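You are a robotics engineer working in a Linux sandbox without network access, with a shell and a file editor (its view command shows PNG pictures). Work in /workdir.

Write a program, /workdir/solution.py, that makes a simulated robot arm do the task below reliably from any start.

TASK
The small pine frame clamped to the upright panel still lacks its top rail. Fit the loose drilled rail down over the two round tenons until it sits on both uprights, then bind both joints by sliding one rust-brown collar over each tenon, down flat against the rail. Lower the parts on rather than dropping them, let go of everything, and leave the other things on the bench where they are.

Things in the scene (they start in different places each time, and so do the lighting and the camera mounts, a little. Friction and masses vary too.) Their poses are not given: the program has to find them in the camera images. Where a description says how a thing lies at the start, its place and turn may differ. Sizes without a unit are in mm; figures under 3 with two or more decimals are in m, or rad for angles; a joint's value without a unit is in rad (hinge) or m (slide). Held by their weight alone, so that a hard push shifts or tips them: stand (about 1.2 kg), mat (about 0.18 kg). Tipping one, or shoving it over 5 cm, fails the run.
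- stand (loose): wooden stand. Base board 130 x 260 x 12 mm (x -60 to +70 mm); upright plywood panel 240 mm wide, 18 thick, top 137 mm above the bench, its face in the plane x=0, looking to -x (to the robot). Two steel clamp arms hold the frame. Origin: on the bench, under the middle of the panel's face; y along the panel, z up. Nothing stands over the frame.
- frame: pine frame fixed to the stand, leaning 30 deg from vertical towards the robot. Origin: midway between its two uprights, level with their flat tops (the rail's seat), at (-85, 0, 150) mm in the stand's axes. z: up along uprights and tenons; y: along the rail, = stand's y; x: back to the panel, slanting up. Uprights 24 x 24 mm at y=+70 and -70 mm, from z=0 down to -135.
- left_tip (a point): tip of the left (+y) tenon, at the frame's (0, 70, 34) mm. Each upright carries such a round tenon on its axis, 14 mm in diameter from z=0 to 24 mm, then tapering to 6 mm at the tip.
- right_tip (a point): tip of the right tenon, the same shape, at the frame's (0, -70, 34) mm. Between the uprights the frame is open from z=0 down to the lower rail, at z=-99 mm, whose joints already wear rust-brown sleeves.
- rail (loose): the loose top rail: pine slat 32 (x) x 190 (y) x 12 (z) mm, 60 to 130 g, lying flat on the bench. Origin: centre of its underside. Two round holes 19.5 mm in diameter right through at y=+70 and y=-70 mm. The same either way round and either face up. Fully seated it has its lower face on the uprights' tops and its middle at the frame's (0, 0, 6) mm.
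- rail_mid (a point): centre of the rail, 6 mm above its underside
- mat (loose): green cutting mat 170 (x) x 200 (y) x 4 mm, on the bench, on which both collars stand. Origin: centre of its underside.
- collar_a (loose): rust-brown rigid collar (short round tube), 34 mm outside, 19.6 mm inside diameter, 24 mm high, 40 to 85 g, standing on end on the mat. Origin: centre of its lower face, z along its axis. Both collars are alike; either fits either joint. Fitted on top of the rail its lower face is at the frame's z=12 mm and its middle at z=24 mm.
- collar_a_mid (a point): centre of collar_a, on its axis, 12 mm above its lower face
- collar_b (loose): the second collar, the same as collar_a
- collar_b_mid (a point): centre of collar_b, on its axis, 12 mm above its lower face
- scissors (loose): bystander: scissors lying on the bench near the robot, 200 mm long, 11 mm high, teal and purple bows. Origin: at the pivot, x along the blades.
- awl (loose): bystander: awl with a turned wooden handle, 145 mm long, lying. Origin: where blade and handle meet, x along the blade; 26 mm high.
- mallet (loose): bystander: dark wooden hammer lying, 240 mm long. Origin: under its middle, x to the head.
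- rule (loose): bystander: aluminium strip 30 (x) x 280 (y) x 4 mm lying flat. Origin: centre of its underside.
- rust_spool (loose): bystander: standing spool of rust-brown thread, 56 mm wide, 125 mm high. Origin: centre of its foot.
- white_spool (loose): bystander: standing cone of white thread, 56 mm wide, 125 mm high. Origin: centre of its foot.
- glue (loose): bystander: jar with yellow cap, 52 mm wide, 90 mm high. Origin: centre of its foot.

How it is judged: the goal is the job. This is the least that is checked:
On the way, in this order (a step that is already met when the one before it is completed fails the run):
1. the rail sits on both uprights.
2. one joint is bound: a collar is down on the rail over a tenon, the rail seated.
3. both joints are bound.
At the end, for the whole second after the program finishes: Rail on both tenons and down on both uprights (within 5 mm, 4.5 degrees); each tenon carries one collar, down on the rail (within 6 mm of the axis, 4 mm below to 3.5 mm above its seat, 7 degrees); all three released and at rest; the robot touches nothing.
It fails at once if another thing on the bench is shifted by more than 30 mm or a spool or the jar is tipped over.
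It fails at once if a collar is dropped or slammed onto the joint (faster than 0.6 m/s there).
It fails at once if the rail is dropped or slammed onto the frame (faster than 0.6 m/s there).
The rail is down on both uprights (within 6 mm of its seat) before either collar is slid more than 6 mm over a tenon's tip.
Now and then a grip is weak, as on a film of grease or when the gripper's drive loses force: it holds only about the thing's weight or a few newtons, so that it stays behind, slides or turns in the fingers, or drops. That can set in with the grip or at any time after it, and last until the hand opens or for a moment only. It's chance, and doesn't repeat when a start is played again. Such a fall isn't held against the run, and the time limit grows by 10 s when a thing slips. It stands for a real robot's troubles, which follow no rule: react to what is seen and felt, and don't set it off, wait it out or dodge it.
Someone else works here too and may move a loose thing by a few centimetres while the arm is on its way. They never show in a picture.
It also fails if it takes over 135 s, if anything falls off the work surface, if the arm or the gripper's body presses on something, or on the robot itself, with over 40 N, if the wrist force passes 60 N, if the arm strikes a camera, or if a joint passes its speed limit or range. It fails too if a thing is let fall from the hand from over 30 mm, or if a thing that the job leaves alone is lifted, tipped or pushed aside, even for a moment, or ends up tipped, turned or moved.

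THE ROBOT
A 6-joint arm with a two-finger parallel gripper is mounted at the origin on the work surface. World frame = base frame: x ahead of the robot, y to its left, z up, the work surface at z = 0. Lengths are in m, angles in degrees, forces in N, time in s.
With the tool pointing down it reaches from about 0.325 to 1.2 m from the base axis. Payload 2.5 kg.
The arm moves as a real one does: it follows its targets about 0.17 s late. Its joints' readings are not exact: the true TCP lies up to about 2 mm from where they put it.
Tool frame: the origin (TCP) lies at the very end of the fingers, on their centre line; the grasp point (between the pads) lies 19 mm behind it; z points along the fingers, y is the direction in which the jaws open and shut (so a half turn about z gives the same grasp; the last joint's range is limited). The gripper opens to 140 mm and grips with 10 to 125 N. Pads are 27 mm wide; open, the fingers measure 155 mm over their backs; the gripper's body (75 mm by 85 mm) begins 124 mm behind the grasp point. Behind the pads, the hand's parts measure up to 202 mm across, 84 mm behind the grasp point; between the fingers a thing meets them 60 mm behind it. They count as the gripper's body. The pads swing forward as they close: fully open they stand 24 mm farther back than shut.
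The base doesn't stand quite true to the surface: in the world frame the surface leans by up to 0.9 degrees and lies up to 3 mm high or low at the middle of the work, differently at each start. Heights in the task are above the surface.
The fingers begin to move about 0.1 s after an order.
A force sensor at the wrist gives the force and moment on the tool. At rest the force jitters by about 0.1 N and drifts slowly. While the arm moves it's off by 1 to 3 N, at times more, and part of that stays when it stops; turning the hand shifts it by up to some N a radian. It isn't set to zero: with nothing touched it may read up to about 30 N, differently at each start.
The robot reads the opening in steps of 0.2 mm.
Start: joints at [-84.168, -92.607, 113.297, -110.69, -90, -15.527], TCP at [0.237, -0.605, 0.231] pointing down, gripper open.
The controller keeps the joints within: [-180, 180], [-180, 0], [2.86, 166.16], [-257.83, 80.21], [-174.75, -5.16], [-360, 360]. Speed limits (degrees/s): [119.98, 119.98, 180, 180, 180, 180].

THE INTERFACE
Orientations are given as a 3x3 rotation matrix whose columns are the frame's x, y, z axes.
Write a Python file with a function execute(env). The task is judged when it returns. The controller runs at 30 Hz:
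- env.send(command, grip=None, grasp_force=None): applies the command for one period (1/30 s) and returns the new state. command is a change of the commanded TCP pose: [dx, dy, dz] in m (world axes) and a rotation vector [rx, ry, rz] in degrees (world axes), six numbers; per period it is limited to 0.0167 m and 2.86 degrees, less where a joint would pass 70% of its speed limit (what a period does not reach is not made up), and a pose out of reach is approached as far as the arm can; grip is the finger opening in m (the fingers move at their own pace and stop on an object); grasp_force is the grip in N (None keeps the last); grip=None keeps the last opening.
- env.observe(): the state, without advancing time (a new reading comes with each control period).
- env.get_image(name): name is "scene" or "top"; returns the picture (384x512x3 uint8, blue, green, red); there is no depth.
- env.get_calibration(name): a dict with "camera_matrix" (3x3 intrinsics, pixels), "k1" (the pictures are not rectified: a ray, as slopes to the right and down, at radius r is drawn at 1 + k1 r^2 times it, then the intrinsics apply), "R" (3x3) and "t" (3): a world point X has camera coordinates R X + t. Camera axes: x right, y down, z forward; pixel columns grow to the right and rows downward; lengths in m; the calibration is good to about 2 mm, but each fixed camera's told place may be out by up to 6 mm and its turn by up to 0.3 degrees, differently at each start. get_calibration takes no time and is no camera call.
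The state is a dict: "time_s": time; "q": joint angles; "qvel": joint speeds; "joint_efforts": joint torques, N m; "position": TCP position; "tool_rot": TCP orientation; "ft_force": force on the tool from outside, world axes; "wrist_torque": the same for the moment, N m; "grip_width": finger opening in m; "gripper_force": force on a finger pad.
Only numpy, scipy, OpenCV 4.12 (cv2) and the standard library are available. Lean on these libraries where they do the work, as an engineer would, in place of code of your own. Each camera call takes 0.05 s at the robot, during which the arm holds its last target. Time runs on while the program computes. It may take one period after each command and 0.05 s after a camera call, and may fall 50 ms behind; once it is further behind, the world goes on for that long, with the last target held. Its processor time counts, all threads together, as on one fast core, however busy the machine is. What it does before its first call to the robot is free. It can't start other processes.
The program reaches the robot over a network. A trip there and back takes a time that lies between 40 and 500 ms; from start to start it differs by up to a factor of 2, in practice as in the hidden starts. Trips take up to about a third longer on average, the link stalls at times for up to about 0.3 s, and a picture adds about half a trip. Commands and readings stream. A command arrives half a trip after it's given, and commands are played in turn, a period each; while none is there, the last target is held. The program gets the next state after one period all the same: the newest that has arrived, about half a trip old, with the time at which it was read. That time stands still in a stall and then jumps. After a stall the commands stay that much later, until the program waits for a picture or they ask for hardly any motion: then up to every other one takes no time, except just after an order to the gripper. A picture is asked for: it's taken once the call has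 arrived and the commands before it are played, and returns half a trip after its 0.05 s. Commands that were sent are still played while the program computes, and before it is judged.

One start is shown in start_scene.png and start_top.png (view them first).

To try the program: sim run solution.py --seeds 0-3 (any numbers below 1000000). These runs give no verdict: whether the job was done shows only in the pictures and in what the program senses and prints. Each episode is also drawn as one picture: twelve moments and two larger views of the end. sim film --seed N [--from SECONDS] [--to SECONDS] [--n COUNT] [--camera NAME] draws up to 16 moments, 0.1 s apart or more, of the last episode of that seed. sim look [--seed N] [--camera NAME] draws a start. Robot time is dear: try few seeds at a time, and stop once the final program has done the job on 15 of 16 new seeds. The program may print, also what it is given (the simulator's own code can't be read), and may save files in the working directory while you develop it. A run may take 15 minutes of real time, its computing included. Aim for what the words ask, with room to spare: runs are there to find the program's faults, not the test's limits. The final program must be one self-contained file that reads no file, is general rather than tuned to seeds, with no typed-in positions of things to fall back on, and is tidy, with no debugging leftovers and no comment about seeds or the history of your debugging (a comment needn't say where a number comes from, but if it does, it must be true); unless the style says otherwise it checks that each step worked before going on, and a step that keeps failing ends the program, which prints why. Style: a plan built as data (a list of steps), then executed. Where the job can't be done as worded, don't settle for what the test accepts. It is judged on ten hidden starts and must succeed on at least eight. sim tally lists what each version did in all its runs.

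View /workdir/start_scene.png

View /workdir/start_top.png

```bash
cd /workdir; ls -la; sim --help; python3 -V; nproc; free -g
```

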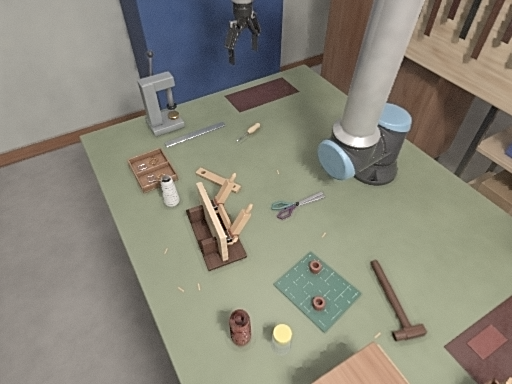

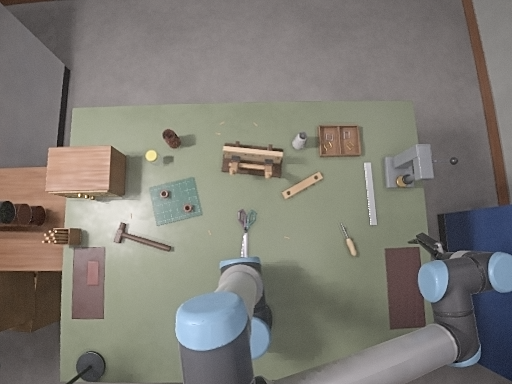

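```text
total 536
drwxr-xr-x  3 agent agent   4096 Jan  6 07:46 .
drwxr-xr-x 23 root  root    4096 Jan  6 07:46 ..
drwxr-xr-x  2 agent agent   4096 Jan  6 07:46 pics
-rw-r--r--  1 agent agent 277626 Jan  1  1970 start_scene.png
-rw-r--r--  1 agent agent 255933 Jan  1  1970 start_top.png
usage: sim [-h] {run,look,film,tally} ...

positional arguments:
  {run,look,film,tally}

options:
  -h, --help            show this help message and exit
Python 3.13.15
4
               total        used        free      shared  buff/cache   available
Mem:               7           0           6           0           0           7
Swap:              0           0           0
```

```bash
cd /workdir; for c in run look film tally; do sim $c --help; done; ls pics; python3 -c "
import cv2,scipy,numpy;print(cv2.__version__,scipy.__version__,numpy.__version__)"; pip list 2>/dev/null
```

```bash
cd /workdir; mkdir -p dev; python3 -c "
import cv2
a=cv2.imread('start_scene.png');b=cv2.imread('start_top.png')
cv2.imwrite('dev/a.png',cv2.resize(a[150:350,160:380],None,fx=5,fy=5,interpolation=cv2.INTER_CUBIC))
cv2.imwrite('dev/b.png',cv2.resize(b[120:240,140:340],None,fx=6,fy=6,interpolation=cv2.INTER_CUBIC))"
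```

View /workdir/dev/a.png

View /workdir/dev/b.png

```text
usage: sim run [-h] [--seeds SEEDS] [--film] program

positional arguments:
  program

options:
  -h, --help     show this help message and exit
  --seeds SEEDS
  --film
usage: sim look [-h] [--seed SEED] [--camera CAMERA]

options:
  -h, --help       show this help message and exit
  --seed SEED
  --camera CAMERA
usage: sim film [-h] [--seed SEED] [--from START] [--to STOP] [--n N]
                [--camera CAMERA]

options:
  -h, --help       show this help message and exit
  --seed SEED
  --from START
  --to STOP
  --n N
  --camera CAMERA
usage: sim tally [-h] [program]

positional arguments:
  program

options:
  -h, --help  show this help message and exit
4.12.0 1.16.1 2.3.5
```

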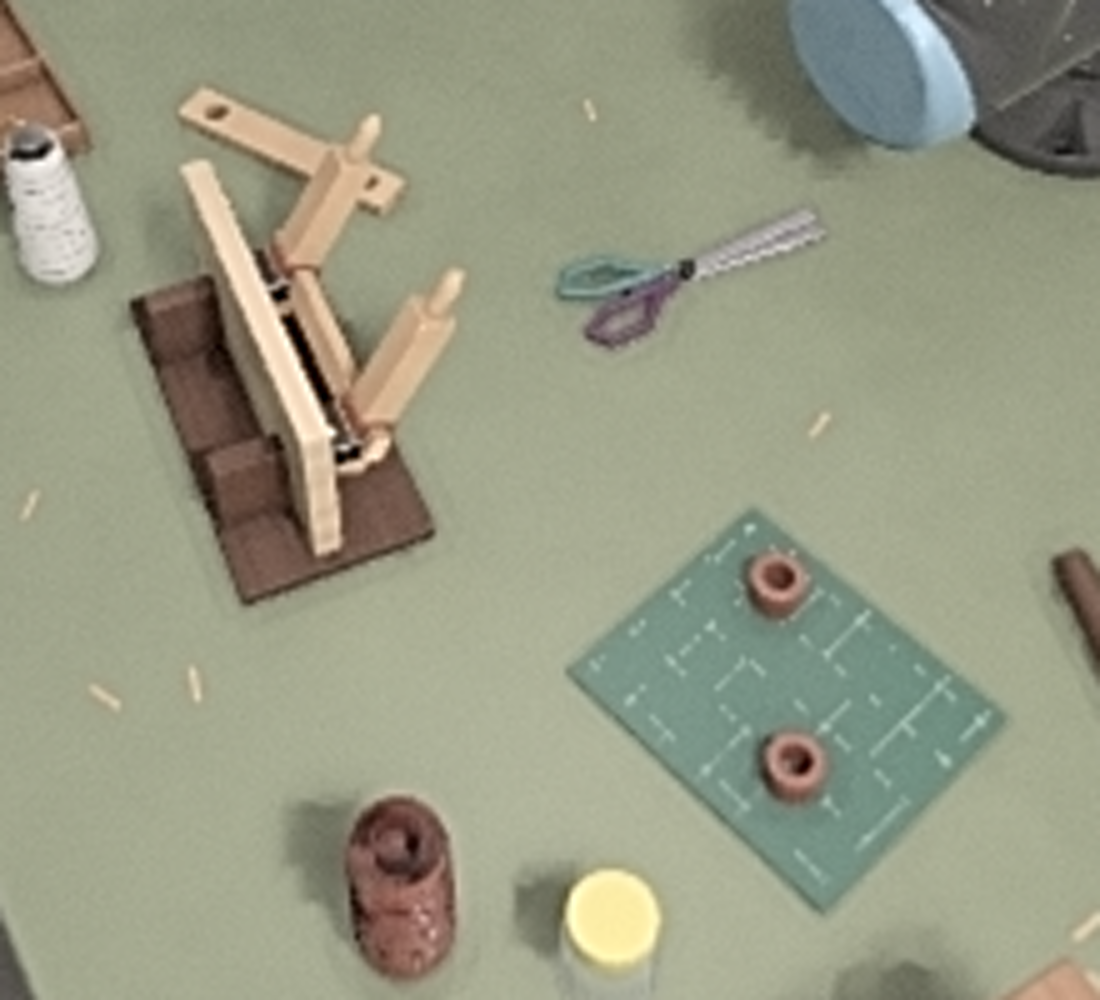

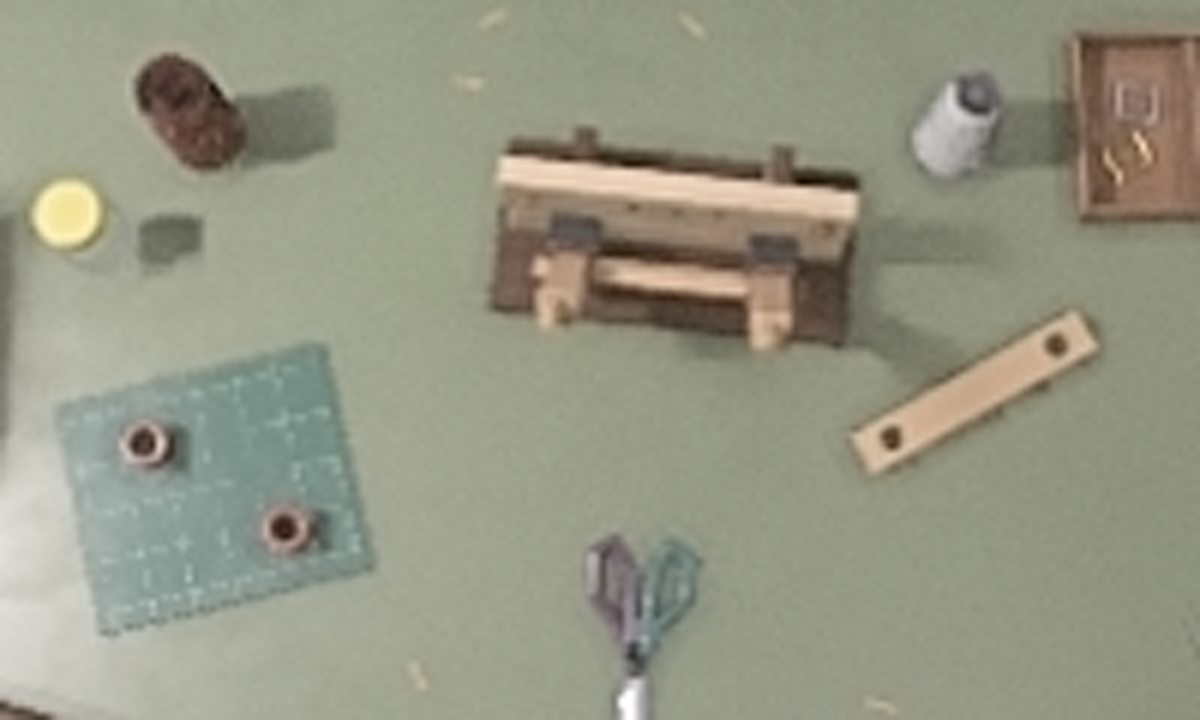

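```bash
cd /workdir; mkdir -p dev/data; cat > dev/cap.py <<'E'
import numpy as np, pickle, time, os
def execute(env):
    s=env.observe()
    d={'state':s}
    for n in ('scene','top'):
        d[n+'_cal']=env.get_calibration(n)
        d[n]=[env.get_image(n) for _ in range(2)]
        print(n,env.observe()['time_s'])
    k=len(os.listdir('/workdir/dev/data'))
    print(s); print(d['scene_cal'],d['top_cal'])
    pickle.dump(d,open('/workdir/dev/data/cap_%d.pkl'%int(time.time()*1000),'wb'))
E
time sim run dev/cap.py --seeds 0-1; ls dev/data pics
```

```text
seed 0: ran (3.28 s)
  peaks (forces smoothed over 0.04 s; joint_speed as a share of its limit): {'wrist_N': 0.03, 'joint_speed': 0.0}
  printed:
    scene 0.8833
    top 1.8417
    {'time_s': 0.0, 'q': array([ -84.16869391,  -92.60782115,  113.29894932, -110.6892653 ,
            -90.00025955,  -15.53025437]), 'qvel': array([ 0.04791357, -0.02458671, -0.09501376, -0.04139135, -0.07758937,
           -0.00642562]), 'joint_efforts': array([-2.75913124e-01, -3.94399945e+01, -4.48519793e+01, -4.30206971e+00,
           -1.43059957e-02,  8.31061815e-03]), 'position': array([ 0.23672663, -0.60534804,  0.23119383]), 'tool_rot': array([[ 3.64252060e-01, -9.31300401e-01, -7.80984085e-06],
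           [-9.31300400e-01, -3.64252060e-01,  3.18847155e-05],
           [-3.25389989e-05, -4.34076540e-06, -9.99999999e-01]]), 'ft_force': array([  3.8981582 ,   7.57618475, -12.69546265]), 'wrist_torque': array([ 0.24776687, -0.01354428,  0.06882229]), 'gripper_force': 0.0, 'grip_width': 0.13991900000000002}
    {'camera_matrix': array([[364.90702769,   0.        , 254.52420947],
           [  0.        , 364.90702769, 188.56211391],
           [  0.        ,   0.        ,   1.        ]]), 'k1': 0.010712797767229134, 'R': array([[-0.87180783,  0.48969378,  0.01229278],
           [ 0.37304581,  0.67998394, -0.63123583],
           [-0.31747115, -0.54573056, -0.77549353]]), 't': array([ 0.45393394, -0.10569922,  1.45294878])} {'camera_matrix': array([[306.95625875,   0.        , 252.98425895],
           [  0.        , 306.95625875, 189.74220864],
           [  0.        ,   0.        ,   1.        ]]), 'k1': -0.06953504947298972, 'R': array([[-0.00731194, -0.99995062, -0.00672939],
           [-0.98681516,  0.00830367, -0.16163812],
           [ 0.16168602,  0.00545878, -0.98682715]]), 't': array([-0.02760152,  0.54401713,  1.25256887])}
seed 1: ran (3.08 s)
  peaks (forces smoothed over 0.04 s; joint_speed as a share of its limit): {'wrist_N': 0.03, 'joint_speed': 0.0}
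  printed:
    scene 0.7583
    top 1.625
    {'time_s': 0.0, 'q': array([ -84.16724448,  -92.60649857,  113.29693394, -110.6907005 ,
            -89.99984938,  -15.52644497]), 'qvel': array([-3.43063154e-02,  3.27735678e-02, -9.19500840e-02,  1.25340248e-05,
            1.00812870e-01,  9.65282814e-02]), 'joint_efforts': array([ 5.17940808e-01, -4.00933564e+01, -4.47010565e+01, -4.28007245e+00,
            3.96203672e-02,  1.95896353e-02]), 'position': array([ 0.23674756, -0.60537159,  0.23120539]), 'tool_rot': array([[ 3.64213700e-01, -9.31315403e-01,  3.08545695e-06],
           [-9.31315403e-01, -3.64213700e-01, -4.33625105e-06],
           [ 5.16218309e-06, -1.29421154e-06, -1.00000000e+00]]), 'ft_force': array([ 1.15140565, -7.16276084, -3.27208227]), 'wrist_torque': array([0.02554487, 0.0035753 , 0.0128027 ]), 'gripper_force': 0.0, 'grip_width': 0.13991900000000002}
    {'camera_matrix': array([[364.90702769,   0.        , 254.52420947],
           [  0.        , 364.90702769, 188.56211391],
           [  0.        ,   0.        ,   1.        ]]), 'k1': 0.010712797767229134, 'R': array([[-0.86053524,  0.50916371,  0.01521264],
           [ 0.38196842,  0.66474568, -0.6420384 ],
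           [-0.33701519, -0.54668592, -0.76652154]]), 't': array([ 0.44794509, -0.12374103,  1.42040679])} {'camera_matrix': array([[306.95625875,   0.        , 252.98425895],
           [  0.        , 306.95625875, 189.74220864],
           [  0.        ,   0.        ,   1.        ]]), 'k1': -0.06953504947298972, 'R': array([[-1.99518061e-02, -9.99795422e-01, -3.32262473e-03],
           [-9.87290762e-01,  2.02261237e-02, -1.57632025e-01],
           [ 1.57666981e-01,  1.35353102e-04, -9.87492332e-01]]), 't': array([-0.00511083,  0.54101092,  1.27528128])}
2 run
dev/data:
cap_1799221647079.pkl
cap_1799221647080.pkl

pics:

real	0m3.591s
user	0m0.018s
sys	0m0.007s
```

```bash
cd /workdir; sed -i '/print(s)/d' dev/cap.py; sim run dev/cap.py --seeds 2-11 | grep -v peaks | tr '\n' ' '; ls dev/data pics; python3 -c "
import pickle,glob,cv2,numpy as np
F=sorted(glob.glob('dev/data/cap*'))
D=[pickle.load(open(f,'rb')) for f in F]
for n in ('scene','top'):
    I=[d[n][0] for d in D]
    if len(I)<12: print(len(I))
    I=(I+I)[:12]
    cv2.imwrite('dev/m_%s.png'%n,np.vstack([np.hstack(I[i:i+3]) for i in range(0,12,3)]))
for d in D:
    print([(-d[n+'_cal']['R'].T@d[n+'_cal']['t']).round(3) for n in ('scene','top')], np.std(d['top'][0].astype(float)-d['top'][1])/1.41)
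"
```

View /workdir/dev/m_scene.png

View /workdir/dev/m_top.png

```text
seed 2: ran (4.13 s)   printed:     scene 1.1417     top 2.6417 seed 3: ran (3.45 s)   printed:     scene 0.925     top 2.0 seed 4: ran (3.14 s)   printed:     scene 0.8167     top 1.7083 seed 5: ran (4.06 s)   printed:     scene 1.2     top 2.5667 seed 6: ran (3.12 s)   printed:     scene 0.7083     top 1.7 seed 7: ran (3.31 s)   printed:     scene 0.8917     top 1.8333 seed 8: ran (3.33 s)   printed:     scene 0.8917     top 1.9167 seed 9: ran (4.02 s)   printed:     scene 1.225     top 2.4833 seed 10: ran (3.12 s)   printed:     scene 0.775     top 1.6417 seed 11: ran (3.43 s)   printed:     scene 0.9333     top 1.9833 10 run dev/data:
cap_1799221647079.pkl
cap_1799221647080.pkl
cap_1799221665746.pkl
cap_1799221665789.pkl
cap_1799221666110.pkl
cap_1799221666127.pkl
cap_1799221669746.pkl
cap_1799221669793.pkl
cap_1799221670644.pkl
cap_1799221670955.pkl
cap_1799221673223.pkl
cap_1799221673478.pkl

pics:
[array([0.911, 0.631, 1.003]), array([ 0.333, -0.016,  1.345])] 1.6341426919199
[array([0.896, 0.643, 1.054]), array([ 0.334, -0.039,  1.324])] 1.7061092572096712
[array([0.899, 0.638, 1.04 ]), array([ 0.321, -0.023,  1.343])] 1.8266167678381071
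[array([0.921, 0.67 , 1.031]), array([ 0.329, -0.027,  1.35 ])] 1.683517117297432
[array([0.913, 0.647, 1.04 ]), array([ 0.324, -0.014,  1.347])] 1.9786353133951016
[array([0.903, 0.626, 1.04 ]), array([ 0.327, -0.023,  1.333])] 1.884789951855603
[array([0.909, 0.643, 1.039]), array([ 0.368, -0.035,  1.34 ])] 1.7974552082933701
[array([0.883, 0.622, 1.019]), array([ 0.304, -0.043,  1.326])] 1.7807255286627637
[array([0.935, 0.652, 1.004]), array([ 0.355, -0.007,  1.339])] 1.946117591315095
[array([0.914, 0.664, 1.011]), array([ 0.34 , -0.011,  1.348])] 1.751163291374042
[array([0.885, 0.673, 1.027]), array([ 0.315, -0.019,  1.349])] 1.672281359637111
[array([0.91 , 0.65 , 1.032]), array([ 0.367, -0.035,  1.356])] 1.8557545847382764
```

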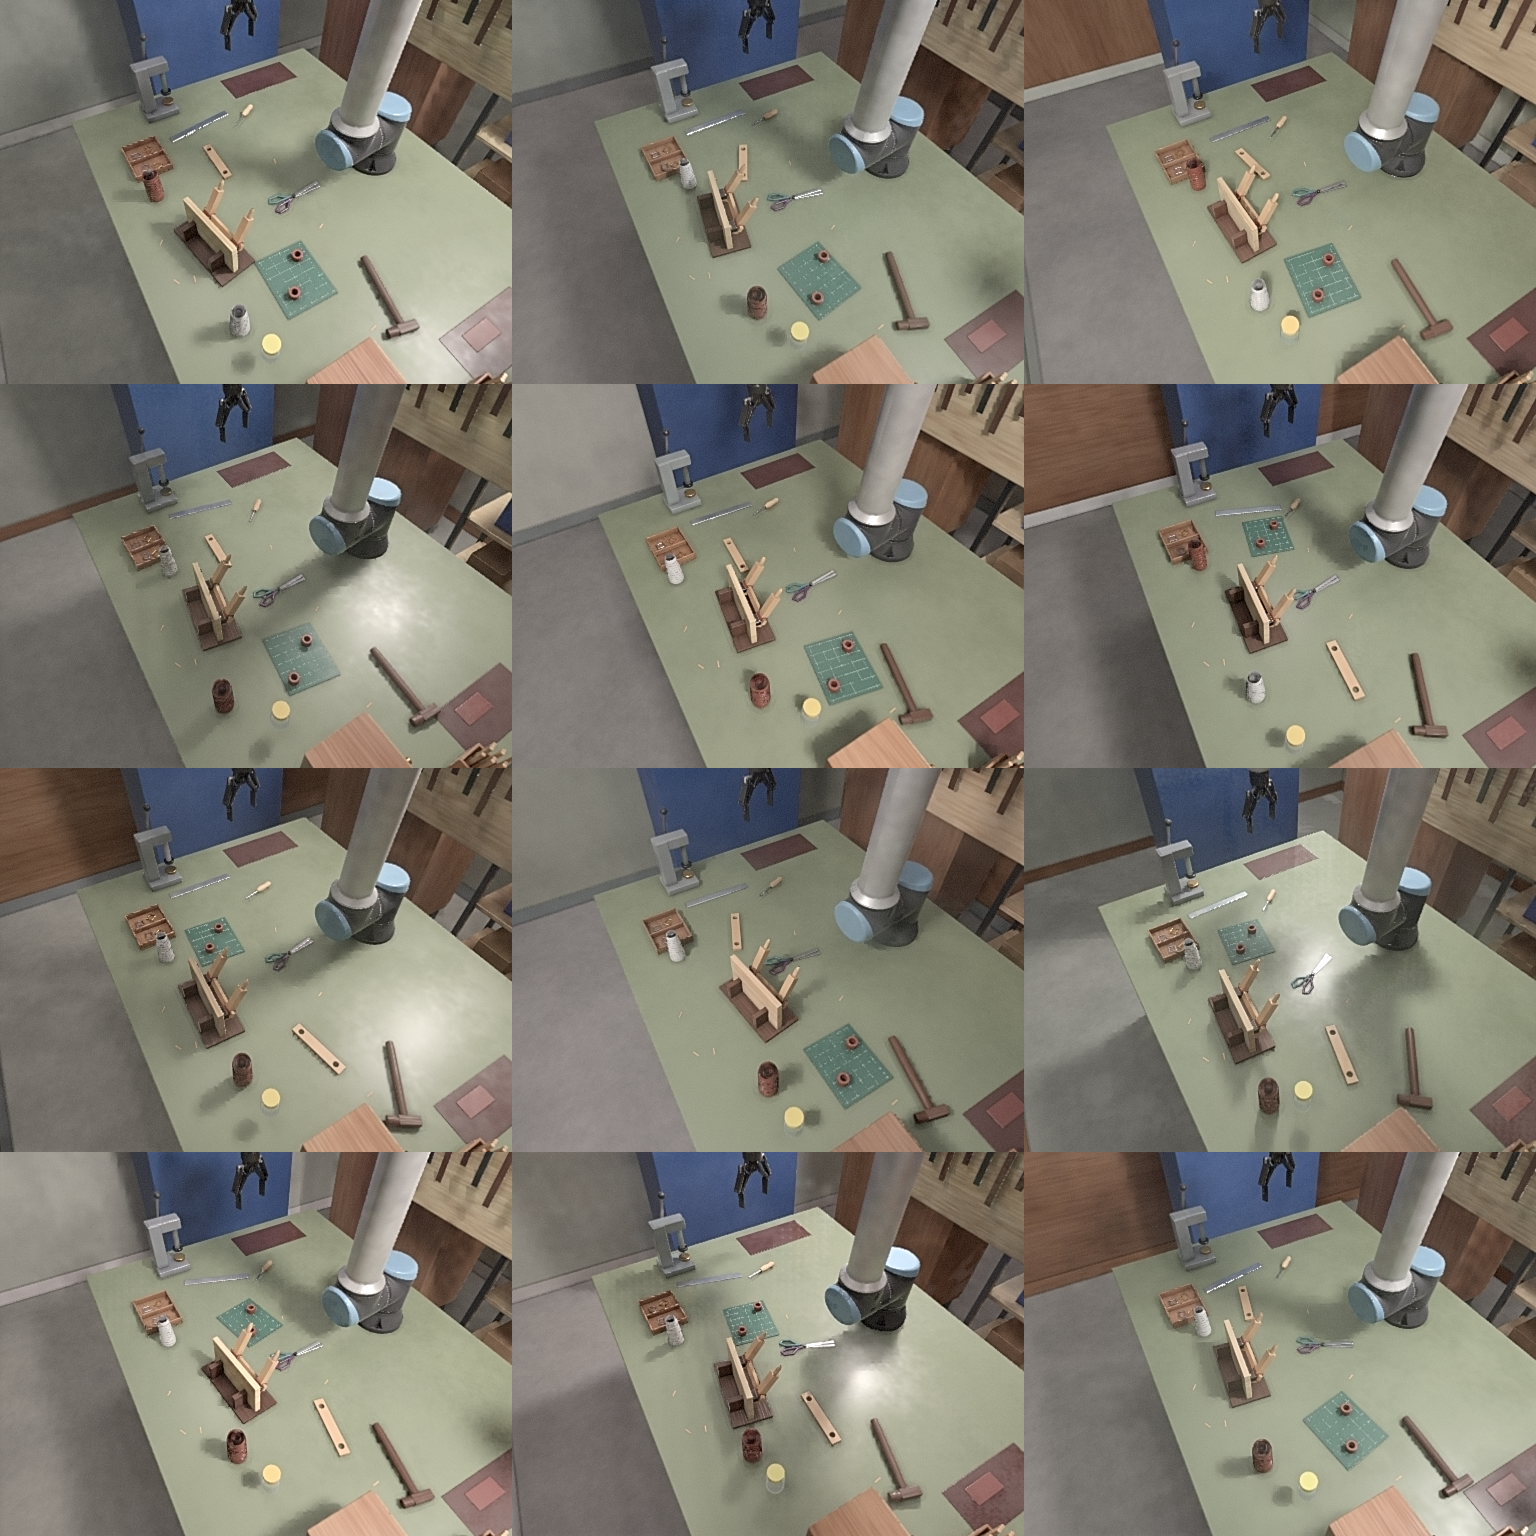

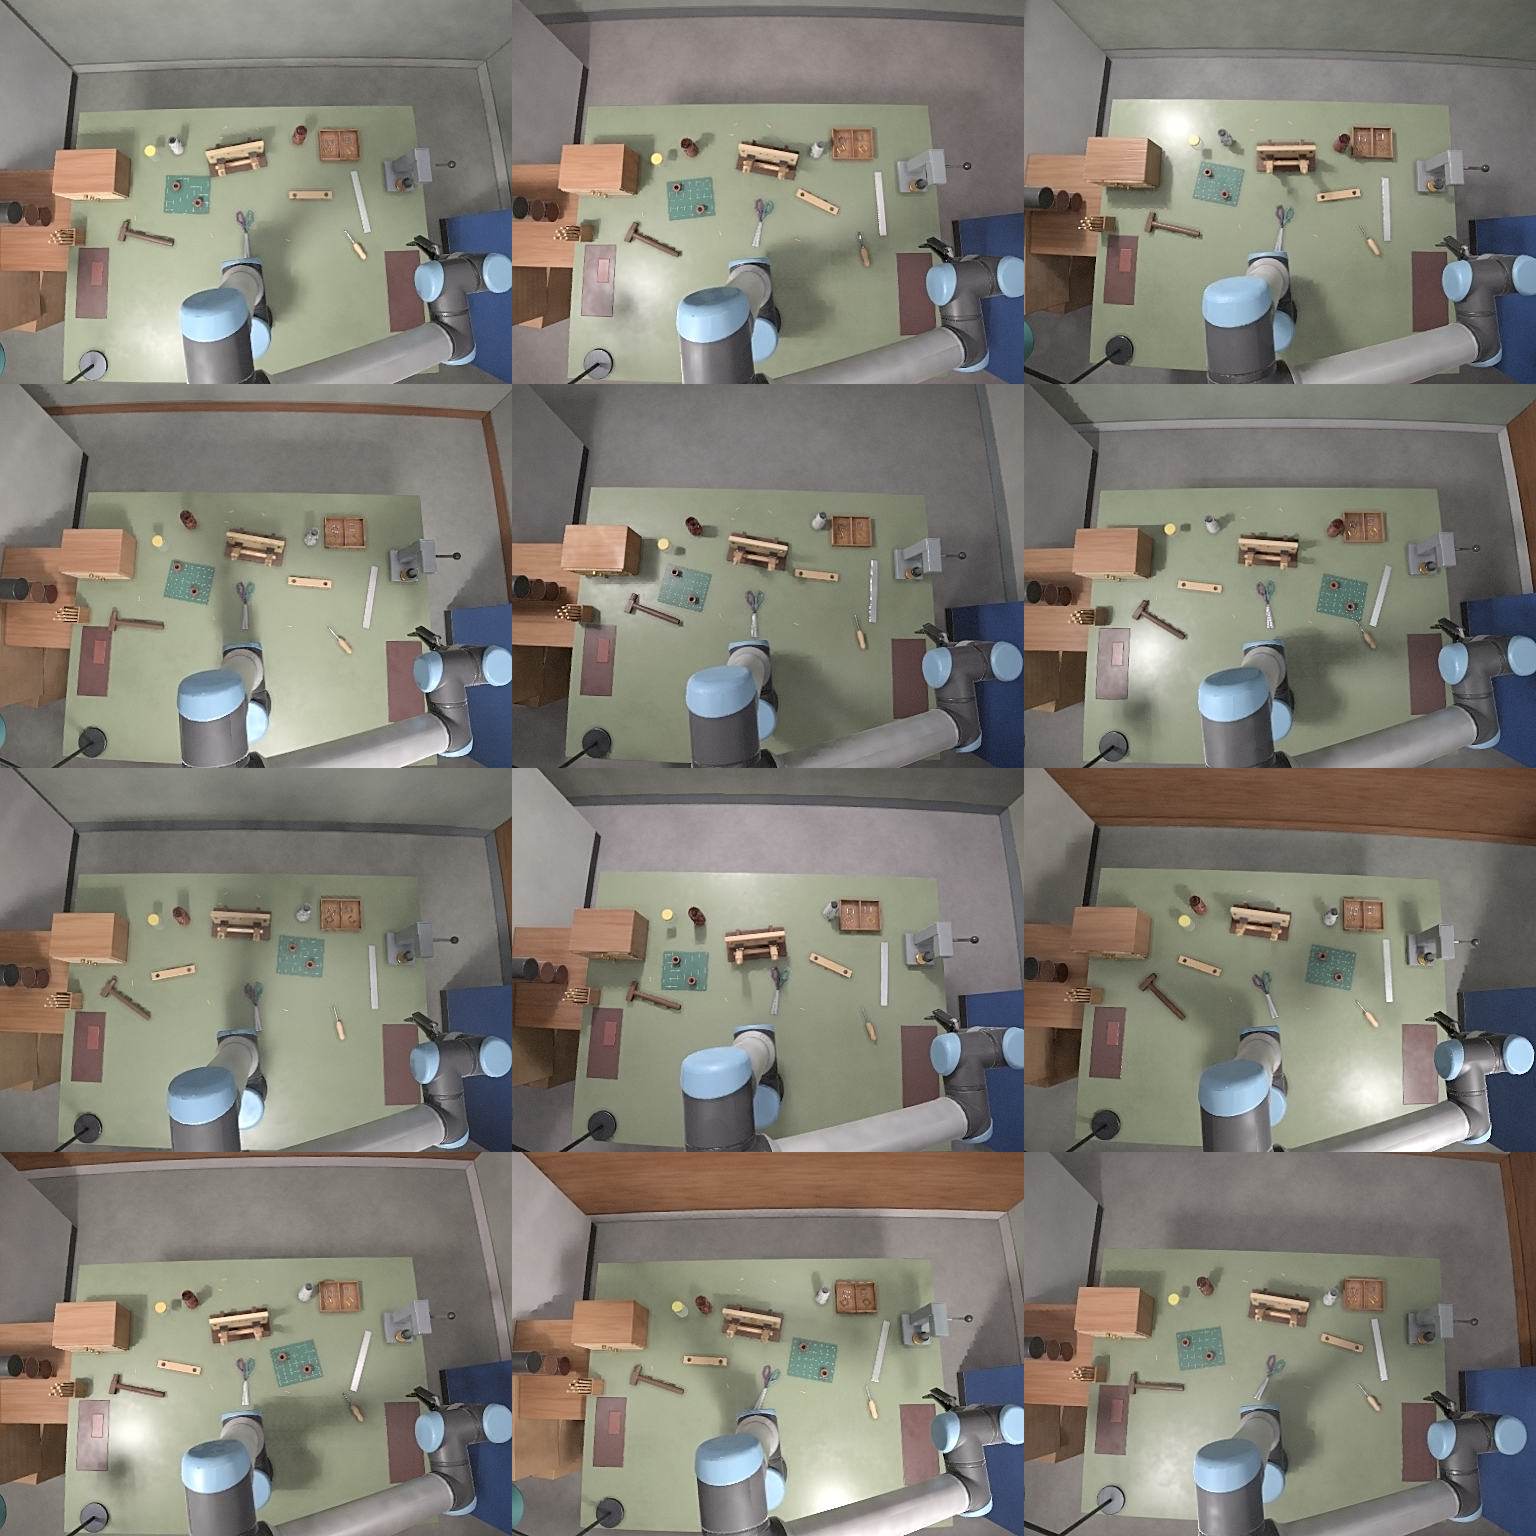

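```bash
cd /workdir; cat > dev/probe.py <<'E'
import numpy as np, pickle, time
from scipy.spatial.transform import Rotation as Ro
def down(yaw,tilt=0):
    # tool y at azimuth yaw
    y=np.array([np.cos(np.radians(yaw)),np.sin(np.radians(yaw)),0]);z=np.array([0,0,-1.])
    return Ro.from_euler('y',-tilt,degrees=True).as_matrix()@np.column_stack([np.cross(y,z),y,z])
def execute(env):
    s=env.observe(); log=[]; shots=[]
    C={'p':s['position'].copy(),'R':s['tool_rot'].copy(),'s':s}
    def step(p,R,g=None,f=None):
        d=np.r_[p-C['p'],Ro.from_matrix(R@C['R'].T).as_rotvec(degrees=True)]
        C['s']=env.send(d,g,f);C['p']=p.copy();C['R']=R.copy();log.append((p.copy(),g,C['s']))
    def hold(n,g=None):
        for i in range(n): step(C['p'],C['R'],g)
    def move(p,R,g=None,v=.3):
        p=np.array(p,float);p0,R0=C['p'],C['R'];w=Ro.from_matrix(R@R0.T).as_rotvec()
        n=int(30*max(np.linalg.norm(p-p0)/v,np.linalg.norm(w)/.85,.4))+1
        for i in range(1,n+1):
            a=.5-.5*np.cos(np.pi*i/n);step(p0+a*(p-p0),Ro.from_rotvec(a*w).as_matrix()@R0,g)
    def shot():
        hold(14);d={n:env.get_image(n) for n in('scene','top')};hold(1);d['state']=C['s'];d['cmd']=C['p'];shots.append(d)
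        print(C['s']['time_s'],(C['s']['position']-C['p']).round(5),C['s']['grip_width'],C['s']['q'].round(0),C['s']['ft_force'].round(1))
    shot()
    move([.35,-.4,.25],down(200),0.0);move([.4,-.25,.08],down(180));shot()
    hold(15,.034);shot()
    hold(15,.07);shot()
    hold(15,.14);shot()
    move([.4,-.25,.08],down(240),.07);shot()
    move([.4,-.25,.08],down(150),.07);shot()
    for g in (0.0,.034,.07):
        move([.3,-.22,.03],down(180),g);move([.3,-.22,.009 if g==0 else zc+.002],down(180),g);hold(20)
        f0=np.mean([l[2]['ft_force'] for l in log[-5:]],0)
        while C['s']['ft_force'][2]-f0[2]<4 and C['p'][2]>-.02: step(C['p']-[0,0,.004/30],C['R'])
        zc=C['s']['position'][2];print('touch',g,C['s']['grip_width'],C['s']['time_s'],zc,C['p'][2]);hold(15)
        print(C['s']['position'][2],C['s']['ft_force']-f0)
    move([.35,-.2,.28],down(180),0.034)
    move([.52,0,.24],down(180,30));shot()
    move([.52,0.07,.24],down(180,30));shot()
    move([.52,-0.07,.24],down(180,30));shot()
    move([.45,.28,.25],down(180),.07)
    move([.5,.28,.08],down(180));shot()
    move([.5,.28,.08],down(150));shot()
    pickle.dump(dict(log=log,shots=shots,cal={n:env.get_calibration(n) for n in('scene','top')}),open('/workdir/dev/probe.pkl','wb'))
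E
sim run dev/probe.py --seeds 0; ls pics
```

```text
seed 0: stopped at 21.33 s: the force at the wrist passed 60 N (21.33 s)
  peaks (forces smoothed over 0.04 s; joint_speed as a share of its limit): {'wrist_N': 61.19, 'joint_speed': 0.5}
  printed:
    1.3583 [ 3.e-05 -2.e-05  4.e-05] 0.13991900000000002 [ -84.  -93.  113. -111.  -90.  -16.] [  3.9   7.5 -12.7]
    4.5083 [ 1.e-05 -2.e-05  2.e-05] 0.0 [ -54. -103.  140. -126.  -90.   36.] [  4.5   7.2 -12.8]
    6.575 [ 1.e-05 -2.e-05  1.e-05] 0.033892 [ -54. -103.  140. -126.  -90.   36.] [  4.5   7.3 -12.8]
    8.6667 [ 2.e-05 -1.e-05  1.e-05] 0.070074 [ -54. -103.  140. -126.  -90.   36.] [  4.6   7.2 -12.8]
    10.6583 [ 4.e-05 -1.e-05  2.e-05] 0.13991900000000002 [ -54. -103.  140. -126.  -90.   36.] [  4.7   7.2 -12.7]
    13.3333 [ 1.e-05 -3.e-05  1.e-05] 0.070074 [ -54. -103.  140. -126.  -90.  -24.] [  2.6   7.5 -12.7]
    16.7083 [-1.e-05 -0.e+00 -0.e+00] 0.070074 [ -54. -103.  140. -126.  -90.   66.] [  5.4   6.6 -12.6]
    touch 0.0 0.0 21.15 0.0003621280503277001 -0.0017999999999999965
seed 0 drawn, picture: /workdir/pics/film_13_0.png
1 run
film_13_0.png
```

View /workdir/pics/film_13_0.png

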